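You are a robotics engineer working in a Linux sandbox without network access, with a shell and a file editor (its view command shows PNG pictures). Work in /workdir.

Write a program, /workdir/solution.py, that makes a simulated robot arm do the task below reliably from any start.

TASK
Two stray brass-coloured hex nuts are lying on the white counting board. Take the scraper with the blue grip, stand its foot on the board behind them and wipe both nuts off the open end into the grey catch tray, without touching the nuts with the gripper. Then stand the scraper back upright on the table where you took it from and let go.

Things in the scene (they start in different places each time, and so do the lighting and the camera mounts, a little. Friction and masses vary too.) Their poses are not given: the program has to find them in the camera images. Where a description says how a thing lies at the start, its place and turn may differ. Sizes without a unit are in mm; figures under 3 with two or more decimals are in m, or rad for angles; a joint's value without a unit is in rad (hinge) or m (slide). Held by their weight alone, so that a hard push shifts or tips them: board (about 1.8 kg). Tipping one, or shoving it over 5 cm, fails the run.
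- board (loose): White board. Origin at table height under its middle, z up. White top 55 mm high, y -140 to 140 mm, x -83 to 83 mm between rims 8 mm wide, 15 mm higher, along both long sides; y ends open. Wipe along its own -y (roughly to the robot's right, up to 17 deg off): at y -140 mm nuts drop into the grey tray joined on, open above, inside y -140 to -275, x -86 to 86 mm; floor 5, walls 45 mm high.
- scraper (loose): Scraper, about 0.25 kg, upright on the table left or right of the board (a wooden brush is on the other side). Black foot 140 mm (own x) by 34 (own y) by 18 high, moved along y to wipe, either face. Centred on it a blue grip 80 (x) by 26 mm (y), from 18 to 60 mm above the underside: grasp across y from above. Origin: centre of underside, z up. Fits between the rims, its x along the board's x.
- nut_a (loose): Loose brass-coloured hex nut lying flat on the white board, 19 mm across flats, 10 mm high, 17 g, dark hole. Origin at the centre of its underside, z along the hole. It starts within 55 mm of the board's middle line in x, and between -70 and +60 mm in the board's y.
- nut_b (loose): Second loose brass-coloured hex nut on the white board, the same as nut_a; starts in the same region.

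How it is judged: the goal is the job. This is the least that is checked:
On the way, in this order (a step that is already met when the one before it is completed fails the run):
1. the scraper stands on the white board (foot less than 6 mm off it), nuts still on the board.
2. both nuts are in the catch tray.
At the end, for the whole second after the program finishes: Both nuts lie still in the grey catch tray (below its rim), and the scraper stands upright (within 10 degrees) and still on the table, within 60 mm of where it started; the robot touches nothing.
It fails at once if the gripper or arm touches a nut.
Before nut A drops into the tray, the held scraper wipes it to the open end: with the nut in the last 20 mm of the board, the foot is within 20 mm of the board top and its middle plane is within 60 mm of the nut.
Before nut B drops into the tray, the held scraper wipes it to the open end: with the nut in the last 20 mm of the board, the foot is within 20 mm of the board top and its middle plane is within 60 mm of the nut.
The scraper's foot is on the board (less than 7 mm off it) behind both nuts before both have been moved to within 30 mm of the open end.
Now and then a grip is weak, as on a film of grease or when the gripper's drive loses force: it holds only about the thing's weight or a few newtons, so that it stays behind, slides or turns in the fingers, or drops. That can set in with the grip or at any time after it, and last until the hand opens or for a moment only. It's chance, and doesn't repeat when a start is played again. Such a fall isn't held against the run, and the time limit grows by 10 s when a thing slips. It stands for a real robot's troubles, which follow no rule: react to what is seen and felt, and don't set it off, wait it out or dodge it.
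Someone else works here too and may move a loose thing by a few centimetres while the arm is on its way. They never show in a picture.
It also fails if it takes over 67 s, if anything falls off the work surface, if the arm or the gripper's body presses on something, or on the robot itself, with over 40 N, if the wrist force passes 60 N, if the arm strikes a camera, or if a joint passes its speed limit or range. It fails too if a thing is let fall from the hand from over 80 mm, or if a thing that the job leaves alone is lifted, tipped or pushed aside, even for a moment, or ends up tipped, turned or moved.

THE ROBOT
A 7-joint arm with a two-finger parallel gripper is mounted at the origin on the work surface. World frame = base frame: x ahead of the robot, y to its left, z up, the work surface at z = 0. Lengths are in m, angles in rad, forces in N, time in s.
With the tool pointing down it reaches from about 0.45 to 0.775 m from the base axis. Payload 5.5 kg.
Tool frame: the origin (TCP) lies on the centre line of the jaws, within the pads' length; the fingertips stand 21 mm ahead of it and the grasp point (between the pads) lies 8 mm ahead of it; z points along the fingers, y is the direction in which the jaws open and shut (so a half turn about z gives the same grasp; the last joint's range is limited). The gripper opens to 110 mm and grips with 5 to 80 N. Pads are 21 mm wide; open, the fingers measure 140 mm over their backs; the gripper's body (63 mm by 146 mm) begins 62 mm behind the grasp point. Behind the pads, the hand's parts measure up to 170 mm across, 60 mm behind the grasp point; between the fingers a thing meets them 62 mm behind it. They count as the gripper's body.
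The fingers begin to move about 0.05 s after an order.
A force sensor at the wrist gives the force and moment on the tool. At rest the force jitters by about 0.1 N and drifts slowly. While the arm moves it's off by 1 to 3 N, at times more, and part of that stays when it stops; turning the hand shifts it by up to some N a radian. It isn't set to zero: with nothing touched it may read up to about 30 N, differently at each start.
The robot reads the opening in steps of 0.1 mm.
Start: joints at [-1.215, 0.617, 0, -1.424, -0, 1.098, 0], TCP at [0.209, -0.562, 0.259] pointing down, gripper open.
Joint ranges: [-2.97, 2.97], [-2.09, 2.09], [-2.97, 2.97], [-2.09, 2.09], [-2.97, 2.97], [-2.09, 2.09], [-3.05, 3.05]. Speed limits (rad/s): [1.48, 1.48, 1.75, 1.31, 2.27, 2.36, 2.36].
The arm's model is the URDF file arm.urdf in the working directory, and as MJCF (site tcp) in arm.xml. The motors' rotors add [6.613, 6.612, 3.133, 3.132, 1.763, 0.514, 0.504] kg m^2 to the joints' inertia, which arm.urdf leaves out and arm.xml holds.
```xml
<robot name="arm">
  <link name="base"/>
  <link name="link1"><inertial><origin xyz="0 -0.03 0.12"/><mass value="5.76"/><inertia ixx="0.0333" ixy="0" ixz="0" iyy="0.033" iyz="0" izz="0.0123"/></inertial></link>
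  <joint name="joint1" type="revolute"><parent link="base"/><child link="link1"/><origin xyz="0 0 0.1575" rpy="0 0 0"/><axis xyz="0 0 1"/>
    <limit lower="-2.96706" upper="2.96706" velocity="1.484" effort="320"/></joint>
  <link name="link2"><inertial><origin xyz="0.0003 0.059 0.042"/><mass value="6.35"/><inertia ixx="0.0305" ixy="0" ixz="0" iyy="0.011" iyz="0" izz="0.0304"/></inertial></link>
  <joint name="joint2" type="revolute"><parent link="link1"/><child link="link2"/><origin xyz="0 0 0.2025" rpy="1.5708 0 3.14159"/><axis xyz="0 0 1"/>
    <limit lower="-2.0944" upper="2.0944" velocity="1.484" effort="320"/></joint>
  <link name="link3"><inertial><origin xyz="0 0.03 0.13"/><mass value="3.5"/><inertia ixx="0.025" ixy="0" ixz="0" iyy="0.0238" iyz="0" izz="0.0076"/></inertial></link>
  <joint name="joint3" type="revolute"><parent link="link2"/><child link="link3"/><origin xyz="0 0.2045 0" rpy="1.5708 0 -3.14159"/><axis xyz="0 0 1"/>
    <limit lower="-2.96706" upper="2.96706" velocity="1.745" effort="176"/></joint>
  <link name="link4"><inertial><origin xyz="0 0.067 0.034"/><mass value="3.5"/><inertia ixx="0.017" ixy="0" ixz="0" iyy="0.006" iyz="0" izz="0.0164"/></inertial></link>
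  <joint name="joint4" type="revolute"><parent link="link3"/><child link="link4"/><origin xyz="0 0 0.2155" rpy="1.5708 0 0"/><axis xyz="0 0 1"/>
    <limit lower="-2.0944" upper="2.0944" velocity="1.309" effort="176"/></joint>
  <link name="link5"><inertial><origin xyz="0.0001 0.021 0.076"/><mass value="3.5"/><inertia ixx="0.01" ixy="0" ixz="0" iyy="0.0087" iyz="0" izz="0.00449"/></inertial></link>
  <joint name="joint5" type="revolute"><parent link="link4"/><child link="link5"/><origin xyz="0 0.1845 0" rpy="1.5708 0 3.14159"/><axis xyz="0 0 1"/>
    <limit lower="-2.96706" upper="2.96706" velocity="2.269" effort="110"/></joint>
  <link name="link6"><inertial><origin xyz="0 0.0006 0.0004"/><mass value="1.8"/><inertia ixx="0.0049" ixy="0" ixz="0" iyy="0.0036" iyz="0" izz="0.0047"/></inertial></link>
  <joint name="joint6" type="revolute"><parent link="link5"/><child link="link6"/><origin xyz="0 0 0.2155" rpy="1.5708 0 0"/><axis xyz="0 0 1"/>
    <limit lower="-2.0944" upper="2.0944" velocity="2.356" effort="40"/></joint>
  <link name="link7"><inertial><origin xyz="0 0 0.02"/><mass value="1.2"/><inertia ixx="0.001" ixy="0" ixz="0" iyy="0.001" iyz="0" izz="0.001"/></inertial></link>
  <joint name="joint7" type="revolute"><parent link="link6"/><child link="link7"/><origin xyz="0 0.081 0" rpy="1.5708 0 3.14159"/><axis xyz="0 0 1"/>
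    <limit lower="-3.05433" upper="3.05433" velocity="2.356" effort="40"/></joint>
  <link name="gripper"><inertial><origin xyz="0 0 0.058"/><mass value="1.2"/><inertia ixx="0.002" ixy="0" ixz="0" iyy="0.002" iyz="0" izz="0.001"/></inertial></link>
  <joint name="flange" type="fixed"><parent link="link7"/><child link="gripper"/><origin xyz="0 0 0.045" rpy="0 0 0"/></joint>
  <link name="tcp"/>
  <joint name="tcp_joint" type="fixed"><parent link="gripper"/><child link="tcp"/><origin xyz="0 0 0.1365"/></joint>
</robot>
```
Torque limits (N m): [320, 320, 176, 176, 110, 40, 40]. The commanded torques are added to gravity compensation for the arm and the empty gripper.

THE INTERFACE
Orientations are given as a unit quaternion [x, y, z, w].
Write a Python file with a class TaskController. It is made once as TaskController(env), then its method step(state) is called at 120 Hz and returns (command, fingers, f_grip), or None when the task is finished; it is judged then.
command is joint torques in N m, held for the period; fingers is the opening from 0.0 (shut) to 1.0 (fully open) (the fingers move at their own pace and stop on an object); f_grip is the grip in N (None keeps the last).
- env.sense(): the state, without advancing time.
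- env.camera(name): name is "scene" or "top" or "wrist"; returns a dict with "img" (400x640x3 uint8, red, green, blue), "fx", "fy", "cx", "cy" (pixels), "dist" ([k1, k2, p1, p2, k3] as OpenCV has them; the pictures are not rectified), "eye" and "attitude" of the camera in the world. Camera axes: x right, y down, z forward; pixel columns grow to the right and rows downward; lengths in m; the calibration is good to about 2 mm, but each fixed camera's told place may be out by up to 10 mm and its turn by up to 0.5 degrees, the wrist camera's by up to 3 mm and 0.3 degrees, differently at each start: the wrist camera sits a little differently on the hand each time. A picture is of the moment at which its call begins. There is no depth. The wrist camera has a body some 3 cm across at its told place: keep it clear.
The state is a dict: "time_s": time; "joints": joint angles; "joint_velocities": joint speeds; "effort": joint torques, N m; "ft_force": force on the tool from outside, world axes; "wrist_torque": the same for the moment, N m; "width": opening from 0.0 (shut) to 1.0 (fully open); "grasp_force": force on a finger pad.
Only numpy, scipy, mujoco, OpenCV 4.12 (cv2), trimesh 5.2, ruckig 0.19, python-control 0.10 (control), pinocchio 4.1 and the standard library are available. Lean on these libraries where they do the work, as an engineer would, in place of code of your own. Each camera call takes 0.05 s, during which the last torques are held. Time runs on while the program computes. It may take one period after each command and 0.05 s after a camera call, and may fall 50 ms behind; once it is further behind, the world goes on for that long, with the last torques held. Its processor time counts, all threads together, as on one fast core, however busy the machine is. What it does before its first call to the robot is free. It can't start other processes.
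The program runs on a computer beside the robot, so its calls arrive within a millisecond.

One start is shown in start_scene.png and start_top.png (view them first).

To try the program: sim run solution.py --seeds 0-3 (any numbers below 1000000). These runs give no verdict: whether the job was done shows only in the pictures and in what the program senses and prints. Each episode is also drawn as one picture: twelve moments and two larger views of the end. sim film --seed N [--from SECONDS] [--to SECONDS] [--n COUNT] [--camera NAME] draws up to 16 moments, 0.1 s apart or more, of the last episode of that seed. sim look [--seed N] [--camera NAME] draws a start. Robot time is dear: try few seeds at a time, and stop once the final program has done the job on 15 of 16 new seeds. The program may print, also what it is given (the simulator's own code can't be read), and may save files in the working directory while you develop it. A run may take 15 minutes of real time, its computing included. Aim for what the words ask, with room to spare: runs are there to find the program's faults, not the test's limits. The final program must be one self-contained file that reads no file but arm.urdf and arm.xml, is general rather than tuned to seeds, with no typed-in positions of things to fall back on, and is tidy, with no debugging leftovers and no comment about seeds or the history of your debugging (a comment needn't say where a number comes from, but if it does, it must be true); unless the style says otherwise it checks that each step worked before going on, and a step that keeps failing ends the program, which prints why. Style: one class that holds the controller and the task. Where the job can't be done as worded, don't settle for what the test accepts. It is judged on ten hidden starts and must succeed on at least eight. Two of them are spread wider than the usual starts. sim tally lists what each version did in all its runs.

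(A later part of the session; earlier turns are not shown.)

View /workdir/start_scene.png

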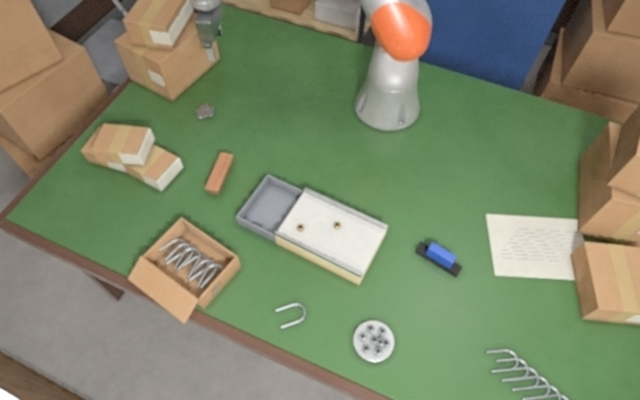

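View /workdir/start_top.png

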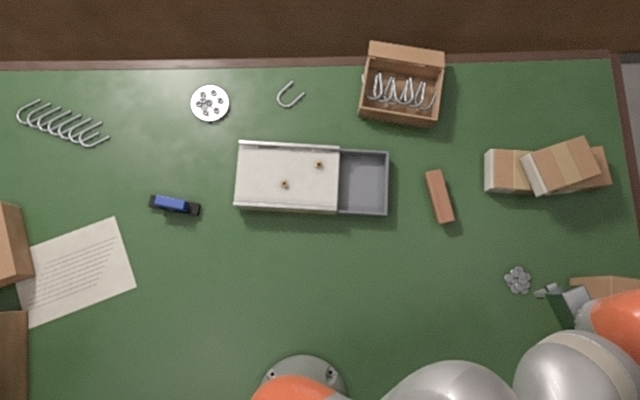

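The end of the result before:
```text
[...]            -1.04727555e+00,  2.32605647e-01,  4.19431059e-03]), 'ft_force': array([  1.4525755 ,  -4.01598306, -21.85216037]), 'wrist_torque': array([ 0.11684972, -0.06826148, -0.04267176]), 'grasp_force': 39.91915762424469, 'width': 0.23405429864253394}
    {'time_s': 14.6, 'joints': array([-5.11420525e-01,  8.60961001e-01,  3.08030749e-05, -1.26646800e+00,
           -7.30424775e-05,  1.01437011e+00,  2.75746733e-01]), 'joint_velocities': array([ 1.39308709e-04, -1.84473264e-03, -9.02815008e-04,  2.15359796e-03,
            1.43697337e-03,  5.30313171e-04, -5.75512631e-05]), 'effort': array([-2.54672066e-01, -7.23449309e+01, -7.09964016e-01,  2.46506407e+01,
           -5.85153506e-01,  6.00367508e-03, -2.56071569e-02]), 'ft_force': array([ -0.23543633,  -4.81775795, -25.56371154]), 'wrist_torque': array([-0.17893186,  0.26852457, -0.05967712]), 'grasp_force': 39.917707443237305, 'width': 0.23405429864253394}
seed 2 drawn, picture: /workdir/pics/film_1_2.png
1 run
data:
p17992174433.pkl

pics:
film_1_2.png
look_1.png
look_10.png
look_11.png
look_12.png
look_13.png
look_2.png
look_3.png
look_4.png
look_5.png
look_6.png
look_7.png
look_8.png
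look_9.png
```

```bash
cd /workdir; cat > v.py <<'E'
import pickle,glob,cv2,numpy as np
from scipy.spatial.transform import Rotation as Rot
import matplotlib; matplotlib.use('Agg'); import matplotlib.pyplot as plt
np.set_printoptions(precision=4,suppress=True)
S,L=pickle.load(open(sorted(glob.glob('data/p*'))[-1],'rb'));L=np.array(L)
I=[]
for c in S:
    if c['name']=='wrist':
        p,R=c['tcp']; print(c['tag'],R.T@(c['eye']-p),(R.T@Rot.from_quat(c['attitude']).as_matrix()).T.ravel())
    if c['tag']!='start':
        i=c['img'][...,::-1].copy(); cv2.putText(i,c['tag'],(5,20),0,.7,(0,0,255),2); I.append(i)
cv2.imwrite('m.png',np.vstack([np.hstack(I[k:k+3]) for k in (0,3,6,9)]))
f,a=plt.subplots(6,figsize=(16,16));t=L[:,0]
a[0].plot(t,L[:,1:8]);a[1].plot(t,L[:,15:22]);a[2].plot(t,L[:,22:25]-L[0,22:25]);a[3].plot(t,L[:,25:28]);a[4].plot(t,L[:,28]);a[5].plot(t,L[:,30:33]*1e3)
for x in a:x.grid()
plt.tight_layout();plt.savefig('p.png',dpi=90)
E
python v.py
```

View /workdir/m.png

View /workdir/p.png

```text
start [-0.0772  0.0236 -0.1175] [-0.0009 -1.      0.0008  0.9547 -0.0011 -0.2976  0.2976  0.0005  0.9547]
board [-0.0772  0.0236 -0.1175] [-0.0009 -1.      0.0008  0.9547 -0.0011 -0.2977  0.2977  0.0005  0.9547]
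above [-0.0772  0.0236 -0.1175] [-0.001  -1.      0.0008  0.9547 -0.0012 -0.2977  0.2977  0.0005  0.9547]
near [-0.0772  0.0236 -0.1175] [-0.001  -1.      0.0008  0.9547 -0.0012 -0.2976  0.2976  0.0005  0.9547]
open [-0.0772  0.0236 -0.1175] [-0.0009 -1.      0.0008  0.9547 -0.0011 -0.2977  0.2977  0.0005  0.9547]
closed [-0.0772  0.0236 -0.1175] [-0.0009 -1.      0.0008  0.9547 -0.0011 -0.2977  0.2977  0.0005  0.9547]
lift [-0.0771  0.0236 -0.1175] [-0.0009 -1.      0.0008  0.9547 -0.0011 -0.2977  0.2977  0.0005  0.9547]
carry [-0.0772  0.0236 -0.1175] [-0.001  -1.      0.0008  0.9547 -0.0012 -0.2976  0.2976  0.0005  0.9547]
carry2 [-0.0772  0.0236 -0.1175] [-0.0009 -1.      0.0008  0.9547 -0.0011 -0.2976  0.2976  0.0005  0.9547]
```

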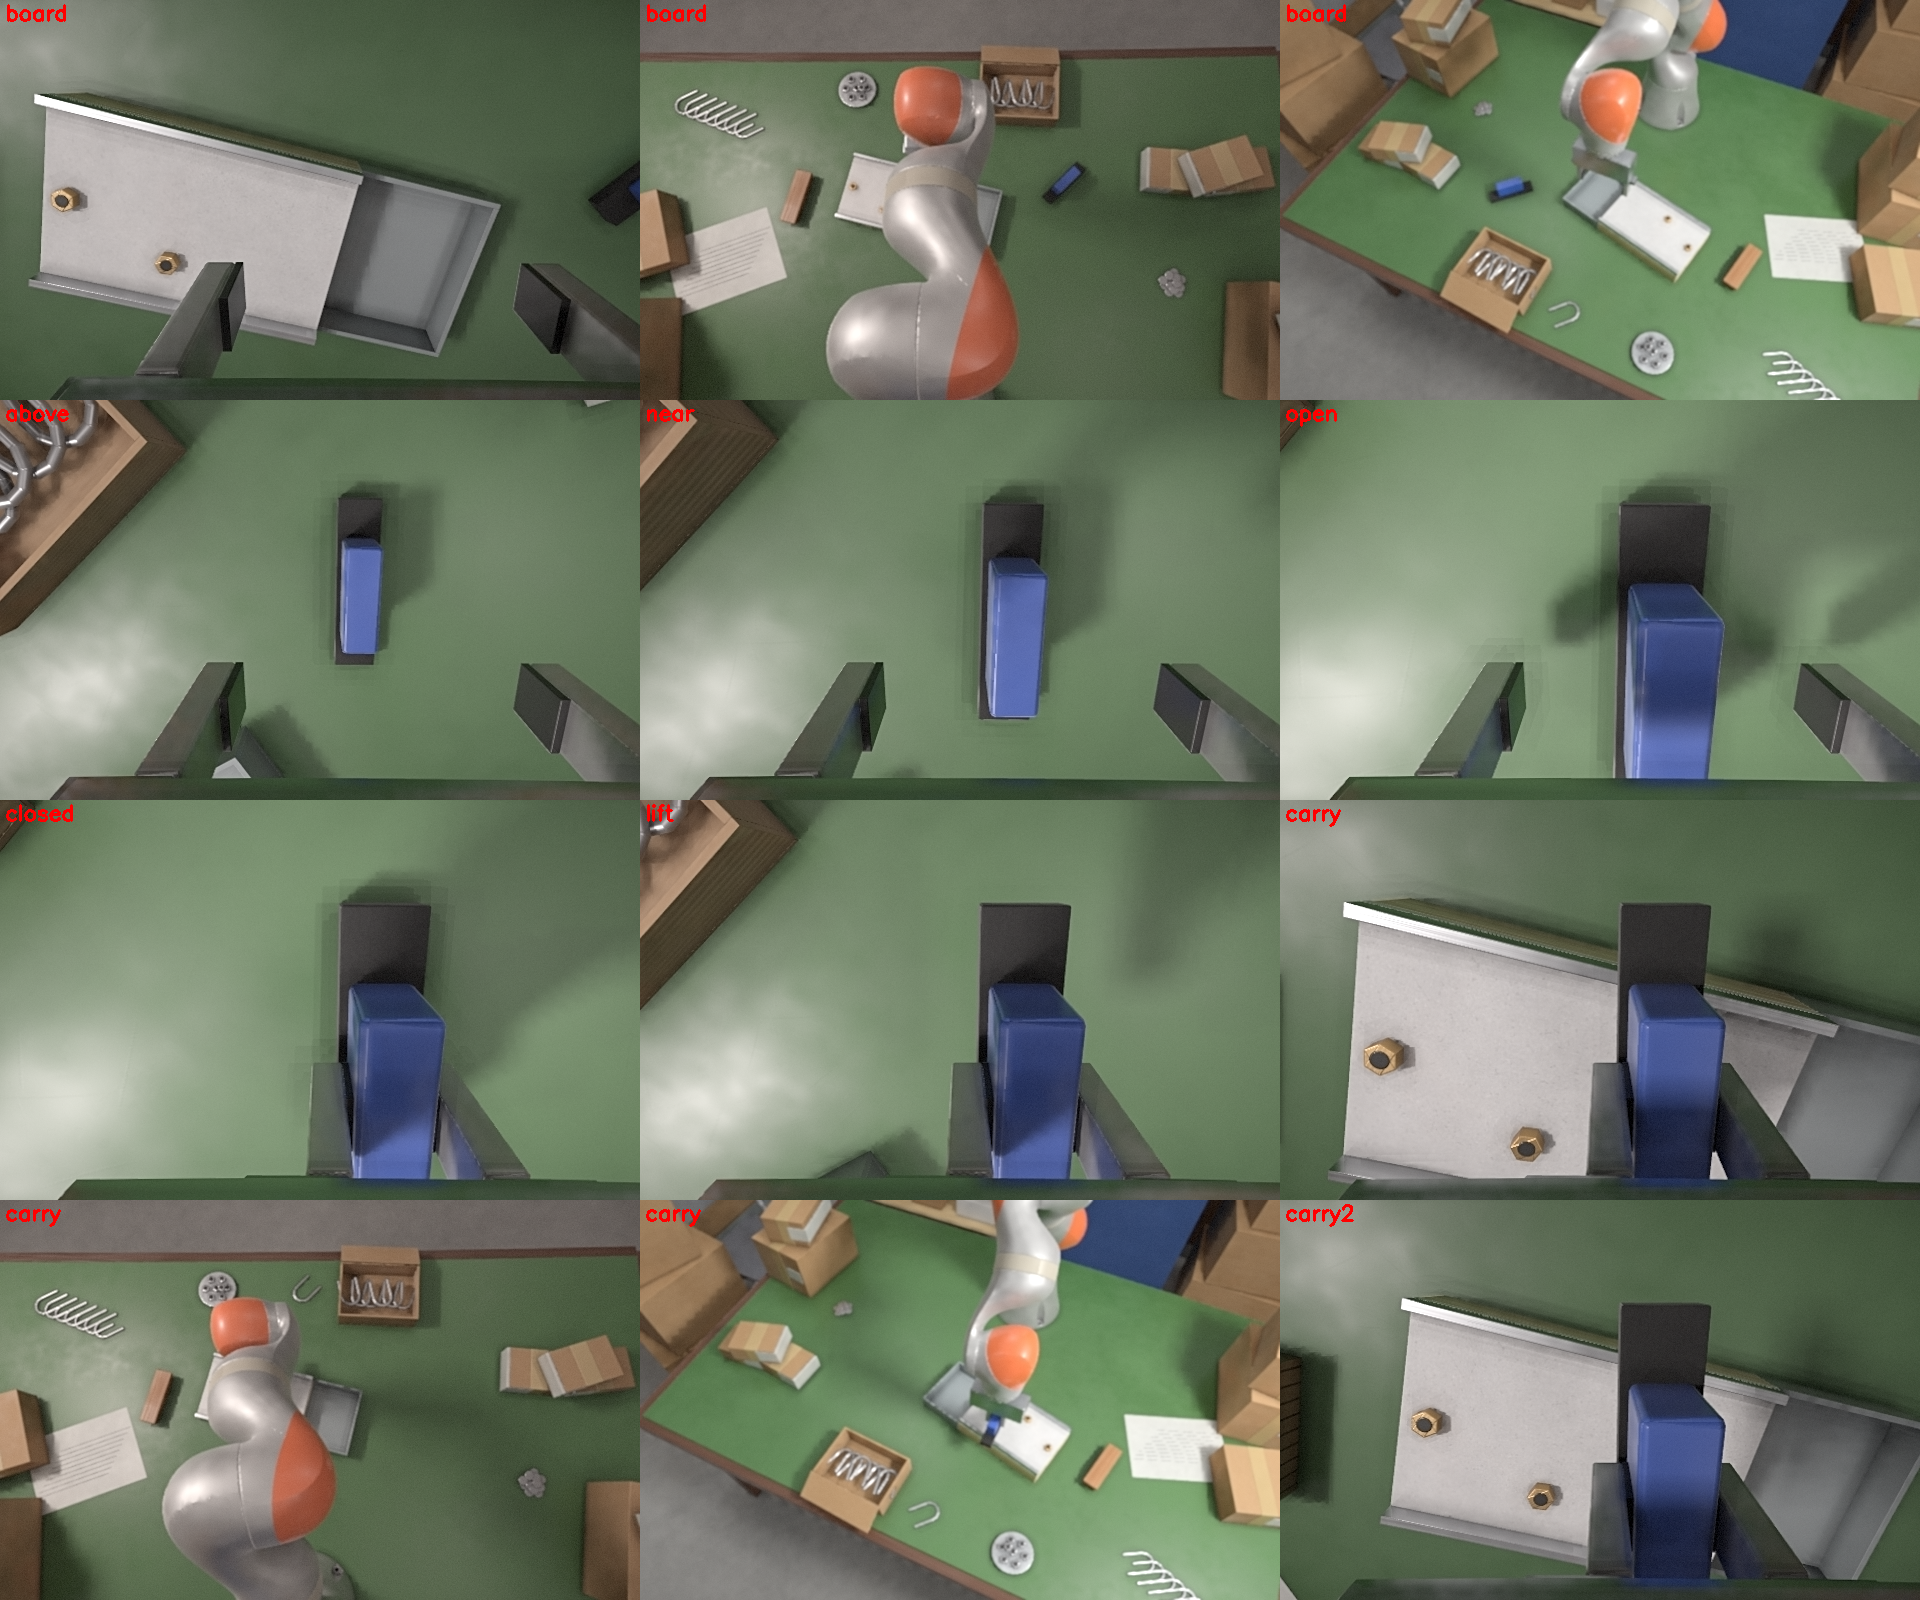

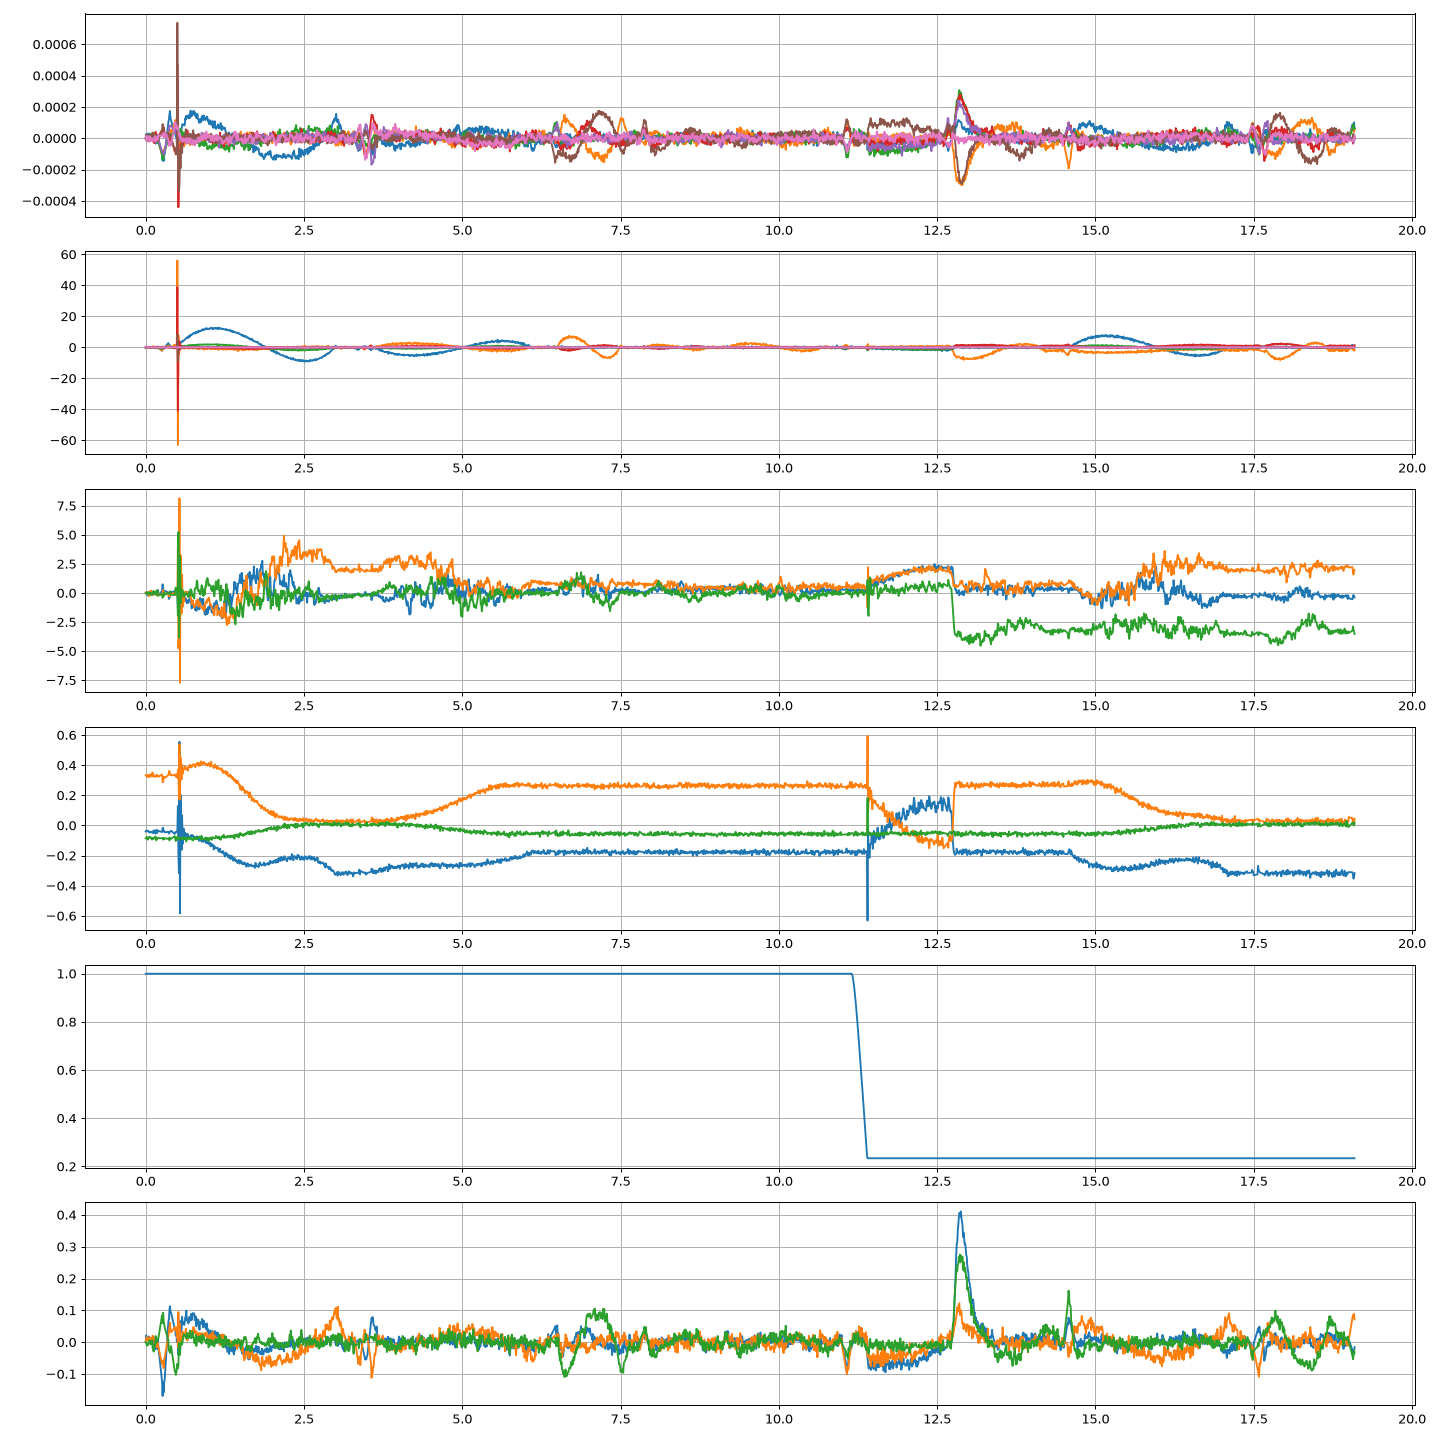

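```bash
cd /workdir; cat > solution.py <<'E'
"""Wipe two nuts off the counting board into its tray with the scraper, then put the scraper back.

The task is a generator that yields once per control period and moves the joint reference that
`step` tracks. A step that goes wrong raises RuntimeError; the task then frees the hand, looks
again and carries on from what it finds. Poses are 4x4 matrices, lengths are in metres.
"""
from collections import Counter
from itertools import product
from types import SimpleNamespace

import cv2
import mujoco
import numpy as np
import ruckig
from scipy.interpolate import CubicSpline
from scipy.optimize import least_squares
from scipy.spatial.transform import Rotation

# Arm and gripper
DT = 1 / 120
JOINT_SPEED = 0.65 * np.array([1.48, 1.48, 1.75, 1.31, 2.27, 2.36, 2.36])
JOINT_ACCEL = np.array([2.0, 2.0, 2.5, 2.5, 4.0, 4.0, 5.0])
BANDWIDTH = 28.0                # rad/s
REACH = (0.45, 0.77)
FULL_OPENING = 0.110
GRIP_FORCE = 50.0
TOUCH_FORCE = 3.0
BUMP_FORCE = 10.0

# Things, in their own frames
BOARD_TOP, BOARD_END, BOARD_SIDE = 0.055, 0.140, 0.083
RIM_TOP, RIM_SIDE = 0.070, 0.091
TRAY_FLOOR, TRAY_TOP, TRAY_END, TRAY_SIDE = 0.005, 0.045, 0.275, 0.086
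FOOT = np.array([[-0.070, -0.017, 0.0], [0.070, 0.017, 0.018]])
GRIP = np.array([[-0.040, -0.013, 0.018], [0.040, 0.013, 0.060]])
GRIP_CENTRE = GRIP.mean(axis=0)
GRIP_ROUNDING = 0.003
NUT_RADIUS, NUT_HEIGHT = 0.011, 0.010
NUT_COUNT = 2

# Plan
GRASP_HEIGHT = 0.045            # TCP above the scraper's underside
CARRY_HEIGHT = 0.100            # scraper's underside above the table
VIEW_HEIGHT = 0.220             # TCP above the table
LOOK_Y = 0.025                  # from here the held scraper leaves the back of the board in view
STAND_Y = 0.118                 # rearmost place with the whole foot on the board
FINISH_Y = -0.128               # leading face just past the open end
MAX_TRIES = 4


def pose(position=(0, 0, 0), rotvec=(0, 0, 0)):
    matrix = np.eye(4)
    matrix[:3, :3] = Rotation.from_rotvec(rotvec).as_matrix()
    matrix[:3, 3] = position
    return matrix


def level_pose(x, y, z, yaw):
    return pose((x, y, z), (0, 0, yaw))


def raised(frame, height):
    return pose((0, 0, height)) @ frame


def at_height(frame, z):
    return raised(frame, z - frame[2, 3])


def apply(frame, points):
    return np.asarray(points) @ frame[:3, :3].T + frame[:3, 3]


def yaw_of(frame):
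    return np.arctan2(frame[1, 0], frame[0, 0])


def tilt_of(frame):
    return np.arccos(np.clip(frame[2, 2], -1, 1))


def corners(box):
    return np.array(list(product(*np.transpose(box))))


def project(view, points):
    local = apply(view.from_world, points)
    return (local @ view.K.T)[..., :2] / np.maximum(local[..., 2:], 1e-3)


def back_project(view, pixels, z):
    """Where the rays through the pixels meet the level plane at height z."""
    rays = np.c_[pixels, np.ones(len(pixels))] @ np.linalg.inv(view.K).T @ view.from_world[:3, :3]
    return view.eye + rays * ((z - view.eye[2]) / rays[:, 2:])


def silhouette(view, points):
    """Mask of the convex hull of the points as the view sees it."""
    mask = np.zeros(view.img.shape[:2], np.uint8)
    cv2.fillConvexPoly(mask, cv2.convexHull(np.int32(np.round(project(view, points)))), 1)
    return mask > 0


def sample(image, pixels):
    pixels = np.float32(pixels)
    return cv2.remap(np.float32(image), pixels[..., 0], pixels[..., 1], cv2.INTER_LINEAR)


def blobs(mask, min_area):
    """Outlines of the connected parts of a mask."""
    outlines, _ = cv2.findContours(np.uint8(mask), cv2.RETR_EXTERNAL, cv2.CHAIN_APPROX_NONE)
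    return [o[:, 0] for o in outlines if cv2.contourArea(o) >= min_area]


def channels(view):
    return cv2.split(cv2.GaussianBlur(np.float32(view.img), (3, 3), 0.7))


def blue_mask(view):
    red, green, blue = channels(view)
    return (blue > 1.4 * red + 8) & (blue > 1.12 * green + 3)


HAND_DOWN = pose(rotvec=(np.pi, 0, 0))
HALF_TURN = pose(rotvec=(0, 0, np.pi))
TOP_GRASP = pose((0, 0, GRASP_HEIGHT)) @ HAND_DOWN     # the tool in the scraper's frame


class TaskController:
    def __init__(self, env):
        self.model = mujoco.MjModel.from_xml_path("arm.xml")
        self.model.opt.gravity[:] = 0       # the robot compensates gravity itself
        self.data = mujoco.MjData(self.model)
        self.env = env
        self.state = env.sense()
        self.q_ref = np.array(self.state["joints"])
        self.qd_ref = np.zeros(7)
        self.qdd_ref = np.zeros(7)
        self.integral = np.zeros(7)
        self.force = np.array(self.state["ft_force"])
        self.opening = FULL_OPENING

        self.board = None       # board pose
        self.home = None        # scraper pose where it was first taken
        self.scraper = None     # scraper pose when last seen or let go
        self.rest = None        # nearest clear place to stand the held scraper
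        self.hold = None        # tool pose in the scraper's frame, None with an empty hand
        self.held_look = None   # the blue grip in the wrist picture just after grasping
        self.task = self.run()

    # ------------------------------------------------------------------ control

    def step(self, state):
        self.state = state
        self.force += 0.3 * (np.array(state["ft_force"]) - self.force)
        try:
            next(self.task)
        except StopIteration:
            return None
        return self.torque(), self.opening / FULL_OPENING, GRIP_FORCE

    def torque(self):
        """Computed-torque PID about the joint reference."""
        self.data.qpos[:] = self.state["joints"]
        self.data.qvel[:] = self.state["joint_velocities"]
        mujoco.mj_forward(self.model, self.data)
        error = self.q_ref - self.data.qpos
        self.integral = np.clip(self.integral + error * DT, -5e-4, 5e-4)
        accel = (self.qdd_ref + BANDWIDTH ** 2 * (error + 5 * self.integral)
                 + 1.7 * BANDWIDTH * (self.qd_ref - self.data.qvel))
        torque = np.zeros(7)
        mujoco.mj_mulM(self.model, self.data, torque, accel)
        return torque + self.data.qfrc_bias

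    def forward(self, q):
        self.data.qpos[:] = q
        mujoco.mj_kinematics(self.model, self.data)
        tool = np.eye(4)
        tool[:3, :3] = self.data.site_xmat[0].reshape(3, 3)
        tool[:3, 3] = self.data.site_xpos[0]
        return tool

    def inverse(self, goal, q):
        """Damped least squares from q; the elbow swings out only as far as it has to."""
        weight = np.array([1, 1, 0.3, 1, 1, 1, 1])
        jacobian = np.zeros((6, 7))
        for _ in range(30):
            tool = self.forward(q)
            turn = cv2.Rodrigues(goal[:3, :3] @ tool[:3, :3].T)[0][:, 0]
            error = np.r_[goal[:3, 3] - tool[:3, 3], turn]
            if np.abs(error).max() < 2e-5:
                break
            mujoco.mj_comPos(self.model, self.data)
            mujoco.mj_jacSite(self.model, self.data, jacobian[:3], jacobian[3:], 0)
            scaled = jacobian * weight
            q = q + weight * (scaled.T @ np.linalg.solve(scaled @ scaled.T + 1e-4 * np.eye(6), error))
        if np.abs(error).max() > 1e-3 or np.any(np.abs(q) > self.model.jnt_range[:, 1] - 0.03):
            raise RuntimeError("the place is out of reach")
        return q

    @property
    def tool(self):
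        return self.forward(self.q_ref)

    @property
    def width(self):
        return self.state["width"] * FULL_OPENING

    @staticmethod
    def coordinates(tool):
        """Radius, bearing, height, twist of the hand from facing the base, and lean (x, y)."""
        x, y, z = tool[:3, 3]
        bearing = np.arctan2(y, x)
        lean = Rotation.align_vectors(tool[:3, 2], (0, 0, -1))[0].as_rotvec()
        twist = (yaw_of(pose(rotvec=-lean) @ tool) - bearing) % (2 * np.pi) - np.pi
        return np.array([np.hypot(x, y), bearing, z, twist, lean[0], lean[1]])

    def plan(self, goal, q, straight=True):
        """Joint path from q to the goal, along a line or an arc about the base."""
        start = self.forward(q)
        first, last = self.coordinates(start), self.coordinates(goal)
        count = 4 + int(np.linalg.norm(last - first) / 0.12)
        path = [q]
        for s in np.linspace(0, 1, count)[1:]:
            radius, bearing, z, twist, *lean = first + s * (last - first)
            tool = pose(rotvec=(*lean, 0)) @ pose(rotvec=(0, 0, bearing + twist + np.pi)) @ HAND_DOWN
            if straight:
                tool[:3, 3] = (1 - s) * start[:3, 3] + s * goal[:3, 3]
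            else:
                tool[:3, 3] = radius * np.cos(bearing), radius * np.sin(bearing), z
            path.append(self.inverse(tool, path[-1]))
        return CubicSpline(np.linspace(0, 1, count), path)

    def move(self, goal, speed=0.25, stop_force=BUMP_FORCE, straight=True):
        """Move the tool to the goal. Returns True if it stopped early on a change of force."""
        path = self.plan(goal, self.q_ref, straight)
        length = np.linalg.norm(goal[:3, 3] - self.tool[:3, 3]) + 1e-4
        rates = np.abs(path(np.linspace(0, 1, 30), 1)).max(axis=0) + 1e-4
        accel = min((1.2 if self.hold is None else 0.7) / length, np.min(JOINT_ACCEL / rates))
        timing = ruckig.Ruckig(1, DT)
        order, now = ruckig.InputParameter(1), ruckig.OutputParameter(1)
        order.target_position = [1.0]
        order.max_velocity = [min(speed / length, np.min(JOINT_SPEED / rates))]
        order.max_acceleration = [accel]
        order.max_jerk = [8 * accel]
        yield
        baseline = self.force.copy()
        touched = dropped = stopping = False
        while timing.update(order, now) == ruckig.Result.Working:
            now.pass_to_input(order)
            s, sd, sdd = now.new_position[0], now.new_velocity[0], now.new_acceleration[0]
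            self.q_ref, self.qd_ref = path(s), path(s, 1) * sd
            self.qdd_ref = path(s, 1) * sdd + path(s, 2) * sd ** 2
            yield
            touched |= np.linalg.norm(self.force - baseline) > stop_force
            dropped |= self.hold is not None and not self.gripping()
            if (touched or dropped) and not stopping:
                stopping = True
                order.control_interface = ruckig.ControlInterface.Velocity
                order.max_acceleration, order.max_jerk = [2.5 * accel], [60 * accel]
        self.qd_ref, self.qdd_ref = np.zeros(7), np.zeros(7)
        if dropped:
            self.scraper, self.hold = self.tool @ np.linalg.inv(self.hold), None
            raise RuntimeError("the scraper slipped out of the hand")
        return touched

    def go(self, goal, speed=0.25, stop_force=BUMP_FORCE, straight=True):
        """A move that should meet nothing."""
        if (yield from self.move(goal, speed, stop_force, straight)):
            raise RuntimeError("the hand met something in its way")

    def travel(self, goal):
        """A longer move, clear of everything."""
        yield from self.go(goal, 0.6 if self.hold is None else 0.25, 2 * BUMP_FORCE, straight=False)

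    def wait(self, seconds):
        end = self.state["time_s"] + seconds
        while self.state["time_s"] < end:
            yield

    def set_opening(self, opening):
        """Order the fingers and wait until they stand still."""
        self.opening = opening
        yield from self.wait(0.1)
        for _ in range(20):
            before = self.width
            yield from self.wait(0.06)
            if abs(self.width - before) < 3e-4:
                break

    def grasp_width(self):
        return np.abs(self.hold[:3, 1]) @ (GRIP[1] - GRIP[0])

    def gripping(self):
        return self.width > self.grasp_width() - 0.005

    # ------------------------------------------------------------------ vision

    def look(self, name="wrist"):
        """A rectified picture taken at rest, with a mask of what the hand leaves in view."""
        yield from self.wait(0.1)
        view = self.make_view(self.env.camera(name))
        if name == "wrist":
            view.clear = ~self.hand_mask(view, self.tool, self.width, self.hold)
        yield
        return view

    @staticmethod
    def make_view(shot):
        K = np.array([[shot["fx"], 0, shot["cx"]], [0, shot["fy"], shot["cy"]], [0, 0, 1]])
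        camera = pose(shot["eye"], Rotation.from_quat(shot["attitude"]).as_rotvec())
        img = cv2.undistort(shot["img"], K, np.array(shot["dist"]))
        return SimpleNamespace(img=img, K=K, eye=camera[:3, 3], from_world=np.linalg.inv(camera),
                               clear=np.ones(img.shape[:2], bool))

    @staticmethod
    def hand_mask(view, tool, width, hold):
        parts = [(tool, [[-0.032, -0.085, -0.090], [0.032, 0.085, -0.052]])]
        for side in (-1, 1):
            parts.append((tool, [[-0.011, side * width / 2, -0.054], [0.011, side * (width / 2 + 0.015), 0.021]]))
        if hold is not None:
            parts += [(tool @ np.linalg.inv(hold), box) for box in (FOOT, GRIP)]
        mask = np.any([silhouette(view, apply(frame, corners(box))) for frame, box in parts], axis=0)
        mask[[0, -1]] = mask[:, [0, -1]] = True
        return cv2.dilate(np.uint8(mask), np.ones((21, 21), np.uint8)) > 0

    @staticmethod
    def match_board(view, centre, span, yaws):
        """Rough board pose: a white top and a darker grey tray on a coloured table, seen from above."""
        cell, half = 0.005, 66
        steps = np.arange(-half - int(span / cell), half + int(span / cell) + 1) * cell
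        x, y = np.meshgrid(steps + centre[0], steps + centre[1], indexing="ij")
        pixels = project(view, np.dstack([x, y, np.full_like(x, BOARD_TOP)]))
        _, saturation, value = cv2.split(cv2.cvtColor(cv2.blur(view.img, (3, 3)), cv2.COLOR_RGB2HSV))
        seen = sample(view.clear, pixels)
        grey = np.clip((55 - sample(saturation, pixels)) / 25, -1, 1) * seen
        white = np.clip((sample(value, pixels) - 160) / 50, -1, 1) * seen
        x, y = np.mgrid[-half:half + 1, -half:half + 1] * cell
        best = (-np.inf, None)
        for yaw in yaws:
            across = np.abs(x * np.cos(yaw) + y * np.sin(yaw))
            along = y * np.cos(yaw) - x * np.sin(yaw)
            body = (across < RIM_SIDE) & (along < BOARD_END) & (along > -TRAY_END)
            around = (across < RIM_SIDE + 0.03) & (along < BOARD_END + 0.03) & (along > -TRAY_END - 0.03)
            top = body & (along > -BOARD_END)
            score = (cv2.matchTemplate(grey, np.float32(2 * body - around), cv2.TM_CCORR)
                     + 0.5 * cv2.matchTemplate(white, np.float32(2 * top - around), cv2.TM_CCORR))
            _, peak, _, (j, i) = cv2.minMaxLoc(score)
            if peak > best[0]:
                best = (peak, level_pose(centre[0] + steps[i + half], centre[1] + steps[j + half], 0, yaw))
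        return best[1]

    @staticmethod
    def fit_board(view, board):
        """Refine a board pose on the rims' outer edges and the ends of the white top."""
        red, green, blue = channels(view)
        low, high = np.minimum(np.minimum(red, green), blue), np.maximum(np.maximum(red, green), blue)
        greyness, whiteness = (low + 20) / (high + 20), low / 400
        along, across = np.linspace(-0.13, 0.13, 40), np.linspace(-0.07, 0.07, 20)
        points = np.array([(side * RIM_SIDE, y, RIM_TOP) for side in (-1, 1) for y in along]
                          + [(x, side * BOARD_END, BOARD_TOP) for side in (-1, 1) for x in across])
        normals = np.repeat([(-1, 0, 0), (1, 0, 0), (0, -1, 0), (0, 1, 0)], [40, 40, 20, 20], axis=0)
        is_end = normals[:, 1] != 0
        for reach in (0.016, 0.008, 0.005):
            offsets = np.linspace(-reach, reach, 41)
            pixels = project(view, apply(board, points[:, None] + offsets[:, None] * normals[:, None]))
            profile = np.where(is_end[:, None], sample(whiteness, pixels), sample(greyness, pixels))
            fall = profile[:, :-4] - profile[:, 4:]
            usable = (sample(view.clear, pixels).min(axis=1) > 0.99) & (np.ptp(profile, axis=1) > 0.04)
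            edges = (points + offsets[2 + fall.argmax(axis=1), None] * normals)[usable]

            def misfit(change):
                moved = apply(level_pose(change[0], change[1], 0, change[2]), points[usable])
                return np.sum((moved - edges) * normals[usable], axis=1) * 1000

            if usable.sum() < 20:
                return None
            fit = least_squares(misfit, np.zeros(3), loss="soft_l1", x_scale=1e-3, max_nfev=15)
            board = board @ level_pose(fit.x[0], fit.x[1], 0, fit.x[2])
        good = np.abs(fit.fun) < 3
        if np.sum(good & is_end[usable]) < 6 or np.sum(good & ~is_end[usable]) < 20:
            return None
        return board

    def locate_board(self, view):
        yaws = yaw_of(self.board) + np.radians(np.arange(-15, 16, 3))
        board = self.fit_board(view, self.match_board(view, self.board[:2, 3], 0.07, yaws))
        if board is None:
            raise RuntimeError("the board's edges can't be made out")
        self.board = board

    def find_nuts(self, view, in_tray=False):
        """Board-frame positions of the nuts in view on the board's top, or in the tray."""
        z = (TRAY_FLOOR if in_tray else BOARD_TOP) + 0.6 * NUT_HEIGHT
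        if in_tray:
            region = [[-TRAY_SIDE, -TRAY_END, TRAY_TOP], [TRAY_SIDE, -BOARD_END, TRAY_TOP]]
        else:
            region = [[-BOARD_SIDE, -BOARD_END, z], [BOARD_SIDE, BOARD_END, z]]
        red, green, blue = channels(view)
        brass = (red > 1.45 * blue + 8) & (green > 1.15 * blue + 4) & (red > 1.05 * green)
        brass &= view.clear & silhouette(view, apply(self.board, corners(region)))
        brass = cv2.morphologyEx(np.uint8(brass), cv2.MORPH_CLOSE, np.ones((3, 3), np.uint8))
        nuts = []
        for outline in blobs(brass, 20):
            edge = apply(np.linalg.inv(self.board), back_project(view, outline, z))
            centre, size, angle = cv2.minAreaRect(np.float32(edge[:, :2] * 1000))
            if min(size) < 6:
                continue
            centre = np.array(centre) / 1000
            if max(size) < 3000 * NUT_RADIUS:
                nuts.append(centre)
            else:       # two nuts side by side
                angle = np.radians(angle + 90 * np.argmax(size))
                offset = (max(size) / 2000 - NUT_RADIUS) * np.array([np.cos(angle), np.sin(angle)])
                nuts += [centre - offset, centre + offset]
        return nuts

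    @staticmethod
    def find_grip(view, z=GRIP_CENTRE[2]):
        """Outline and rough pose of the largest grip-sized blue patch within reach, or None."""
        mask = cv2.morphologyEx(np.uint8(blue_mask(view) & view.clear), cv2.MORPH_OPEN, np.ones((3, 3), np.uint8))
        for outline in sorted(blobs(mask, 30), key=cv2.contourArea, reverse=True):
            centre, size, angle = cv2.minAreaRect(np.float32(back_project(view, outline, z)[:, :2] * 1000))
            x, y = np.array(centre) / 1000
            if 30 < max(size) < 170 and x > 0 and REACH[0] - 0.15 < np.hypot(x, y) < REACH[1] + 0.15:
                yaw = np.radians(angle + 90 * np.argmax(size))
                whole = sample(view.clear, outline[:, None] + np.array([(-2, 0), (2, 0), (0, -2), (0, 2)])).all()
                return SimpleNamespace(view=view, outline=outline, whole=whole,
                                       rough=level_pose(x, y, z - GRIP_CENTRE[2], yaw))
        return None

    @staticmethod
    def fit_scraper(sightings, guess, free):
        """Fit the grip's silhouette to the sightings. Returns the pose and the misfit in pixels.

        `free` lists which of the shifts (0-2) and turns (3-5) about the world's axes may change.
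        """
        angles = np.linspace(0, 2 * np.pi, 36, endpoint=False)
        directions = np.array([np.cos(angles), np.sin(angles)])
        core = corners(GRIP + [[GRIP_ROUNDING], [-GRIP_ROUNDING]])
        extents = [(s.outline @ directions).max(axis=0) for s in sightings]
        pivot = apply(guess, GRIP_CENTRE)

        def changed(values):
            change = np.zeros(6)
            change[free] = values
            return pose(pivot + change[:3], change[3:]) @ pose(-pivot) @ guess

        def misfit(values):
            points = apply(changed(values), core)
            errors = []
            for sighting, extent in zip(sightings, extents):
                view = sighting.view
                rounding = GRIP_ROUNDING * view.K[0, 0] / apply(view.from_world, points)[:, 2:]
                errors.append((project(view, points) @ directions + rounding).max(axis=0) - extent)
            return np.concatenate(errors)

        scale = np.array([1e-3] * 3 + [0.03] * 3)[free]
        fit = least_squares(misfit, np.zeros(len(free)), loss="soft_l1", x_scale=scale, max_nfev=25, ftol=1e-3)
        return changed(fit.x), np.sqrt(np.mean(fit.fun ** 2))
E
cat > t.py <<'E'
import pickle,glob,cv2,numpy as np,time
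from solution import *
T=TaskController
np.set_printoptions(precision=4,suppress=True)
S,L=pickle.load(open(sorted(glob.glob('data/p*'))[0],'rb'))
me=T.__new__(T); I=[]
def draw(v,b,nuts=()):
    i=v.img[...,::-1].copy(); i[~v.clear]=i[~v.clear]//2+np.uint8([0,0,80])
    if b is not None:
      for sx,z in((RIM_SIDE,RIM_TOP),(BOARD_SIDE,BOARD_TOP)):
        cv2.polylines(i,[np.int32(np.round(project(v,apply(b,[[-sx,-.14,z],[sx,-.14,z],[sx,.14,z],[-sx,.14,z]]))))],True,(0,0,255),1)
      for n in nuts: cv2.circle(i,np.int32(project(v,apply(b,[*n,.061]))),3,(255,0,0),-1)
    return i
for c in S:
    v=T.make_view(c); tool=np.eye(4);tool[:3,3],tool[:3,:3]=c['tcp']
    held=c['tag'] in('closed','lift','carry','carry2')
    if c['name']=='wrist': v.clear=~T.hand_mask(v,tool,.026 if held else .11,TOP_GRASP if held else None)
    t=time.time();b=None;n=[]
    if c['tag']=='start' and c['name']=='top':
        b0=T.match_board(v,(.6,0),.3,np.radians(np.arange(-40,41,4))); b=me.board=T.fit_board(v,b0); print(b0[:2,3],yaw_of(b0)); top=c
    elif c['name']=='wrist' and c['tag'] in('board','carry','carry2'):
        me.locate_board(v); b=me.board; n=me.find_nuts(v)
    if b is not None: print(c['tag'],b[:2,3],yaw_of(b),n,time.time()-t); I.append(draw(v,b,n))
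    if not held:
        g=T.find_grip(v)
        if g:
          for fr in ([0,1,5],[0,1,2,5],[0,1,2,3,4,5]):
            t=time.time();p,e=T.fit_scraper([g],g.rough,fr); print('  scr',c['tag'],c['name'],g.whole,p[:3,3],round(yaw_of(p),3),round(tilt_of(p),3),round(e,2),round(time.time()-t,3))
          if c['tag'] in('above','near'):
            i=draw(v,None); i[g.outline[:,1],g.outline[:,0]]=(0,255,255); I.append(i)
for k in [1,2,3,4,5,6,8,9,10,11,12,13]:
    c=dict(top);c['img']=cv2.imread(f'pics/look_{k}.png')[...,::-1].copy(); v=T.make_view(c)
    b0=T.match_board(v,(.6,0),.3,np.radians(np.arange(-40,41,4))); b=T.fit_board(v,b0); g=T.find_grip(v)
    print(k,b0[:2,3],yaw_of(b0),None if b is None else (b[:2,3],yaw_of(b)),g.rough[:2,3]); 
    if k in(3,9,13): I.append(draw(v,b))
cv2.imwrite('m.png',np.vstack([np.hstack(I[k:k+3]) for k in (0,3,6)]))
E
OMP_NUM_THREADS=1 python t.py
```

View /workdir/m.png

```text
[0.535 0.145] -0.27925268031909267
start [0.5325 0.1475] -0.2504512295895622 [] 0.2532644271850586
  scr start top True [ 0.5824 -0.3229  0.    ] 2.359 0.0 1.14 0.009
  scr start top True [ 0.6066 -0.3446 -0.102 ] 2.351 0.0 0.6 0.017
  scr start top True [ 0.5928 -0.3334 -0.0083] 2.356 0.3 0.71 0.02
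  scr start scene True [ 0.575  -0.3083  0.    ] 2.313 0.0 0.63 0.003
  scr start scene True [ 0.5759 -0.3075  0.0018] 2.313 0.0 0.63 0.004
  scr start scene True [ 0.5775 -0.2898  0.0169] 2.142 0.33 0.46 0.012
board [0.525  0.1444] -0.24427649962526515 [array([-0.0373,  0.017 ]), array([0.0021, 0.1128])] 0.07761263847351074
  scr board top True [ 0.5828 -0.3229  0.    ] 2.356 0.0 1.17 0.004
  scr board top True [ 0.6083 -0.3458 -0.1073] 2.348 0.0 0.59 0.009
  scr board top True [ 0.5954 -0.3337 -0.0084] 2.352 0.329 0.72 0.014
  scr board scene True [ 0.5748 -0.3086  0.    ] 2.304 0.0 0.68 0.005
  scr board scene True [ 0.5788 -0.3048  0.0081] 2.304 0.0 0.66 0.006
  scr board scene True [ 0.5891 -0.295   0.037 ] 2.305 0.143 0.63 0.009
  scr above wrist True [ 0.5712 -0.3217  0.    ] 2.362 0.0 2.5 0.007
  scr above wrist True [ 0.5674 -0.3199 -0.0141] 2.338 0.0 0.72 0.008
  scr above wrist True [ 0.5659 -0.3202 -0.0117] 2.343 0.062 0.65 0.01
  scr near wrist False [ 0.5725 -0.3223  0.    ] 2.378 0.0 3.9 0.006
  scr near wrist False [ 0.5695 -0.3211 -0.0106] 2.359 0.0 0.78 0.009
  scr near wrist False [ 0.5691 -0.3208 -0.0106] 2.358 0.016 0.76 0.012
  scr open wrist False [ 0.5733 -0.3224  0.    ] 2.38 0.0 55.66 0.009
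  scr open wrist False [ 0.5487 -0.321  -0.0865] 2.523 0.0 10.0 0.014
  scr open wrist False [ 0.5997 -0.3505 -0.0035] 2.509 0.99 3.45 0.024
Traceback (most recent call last):
  File "/workdir/t.py", line 22, in <module>
    me.locate_board(v); b=me.board; n=me.find_nuts(v)
    ~~~~~~~~~~~~~~~^^^
  File "/workdir/solution.py", line 389, in locate_board
    raise RuntimeError("the board's edges can't be made out")
RuntimeError: the board's edges can't be made out
```

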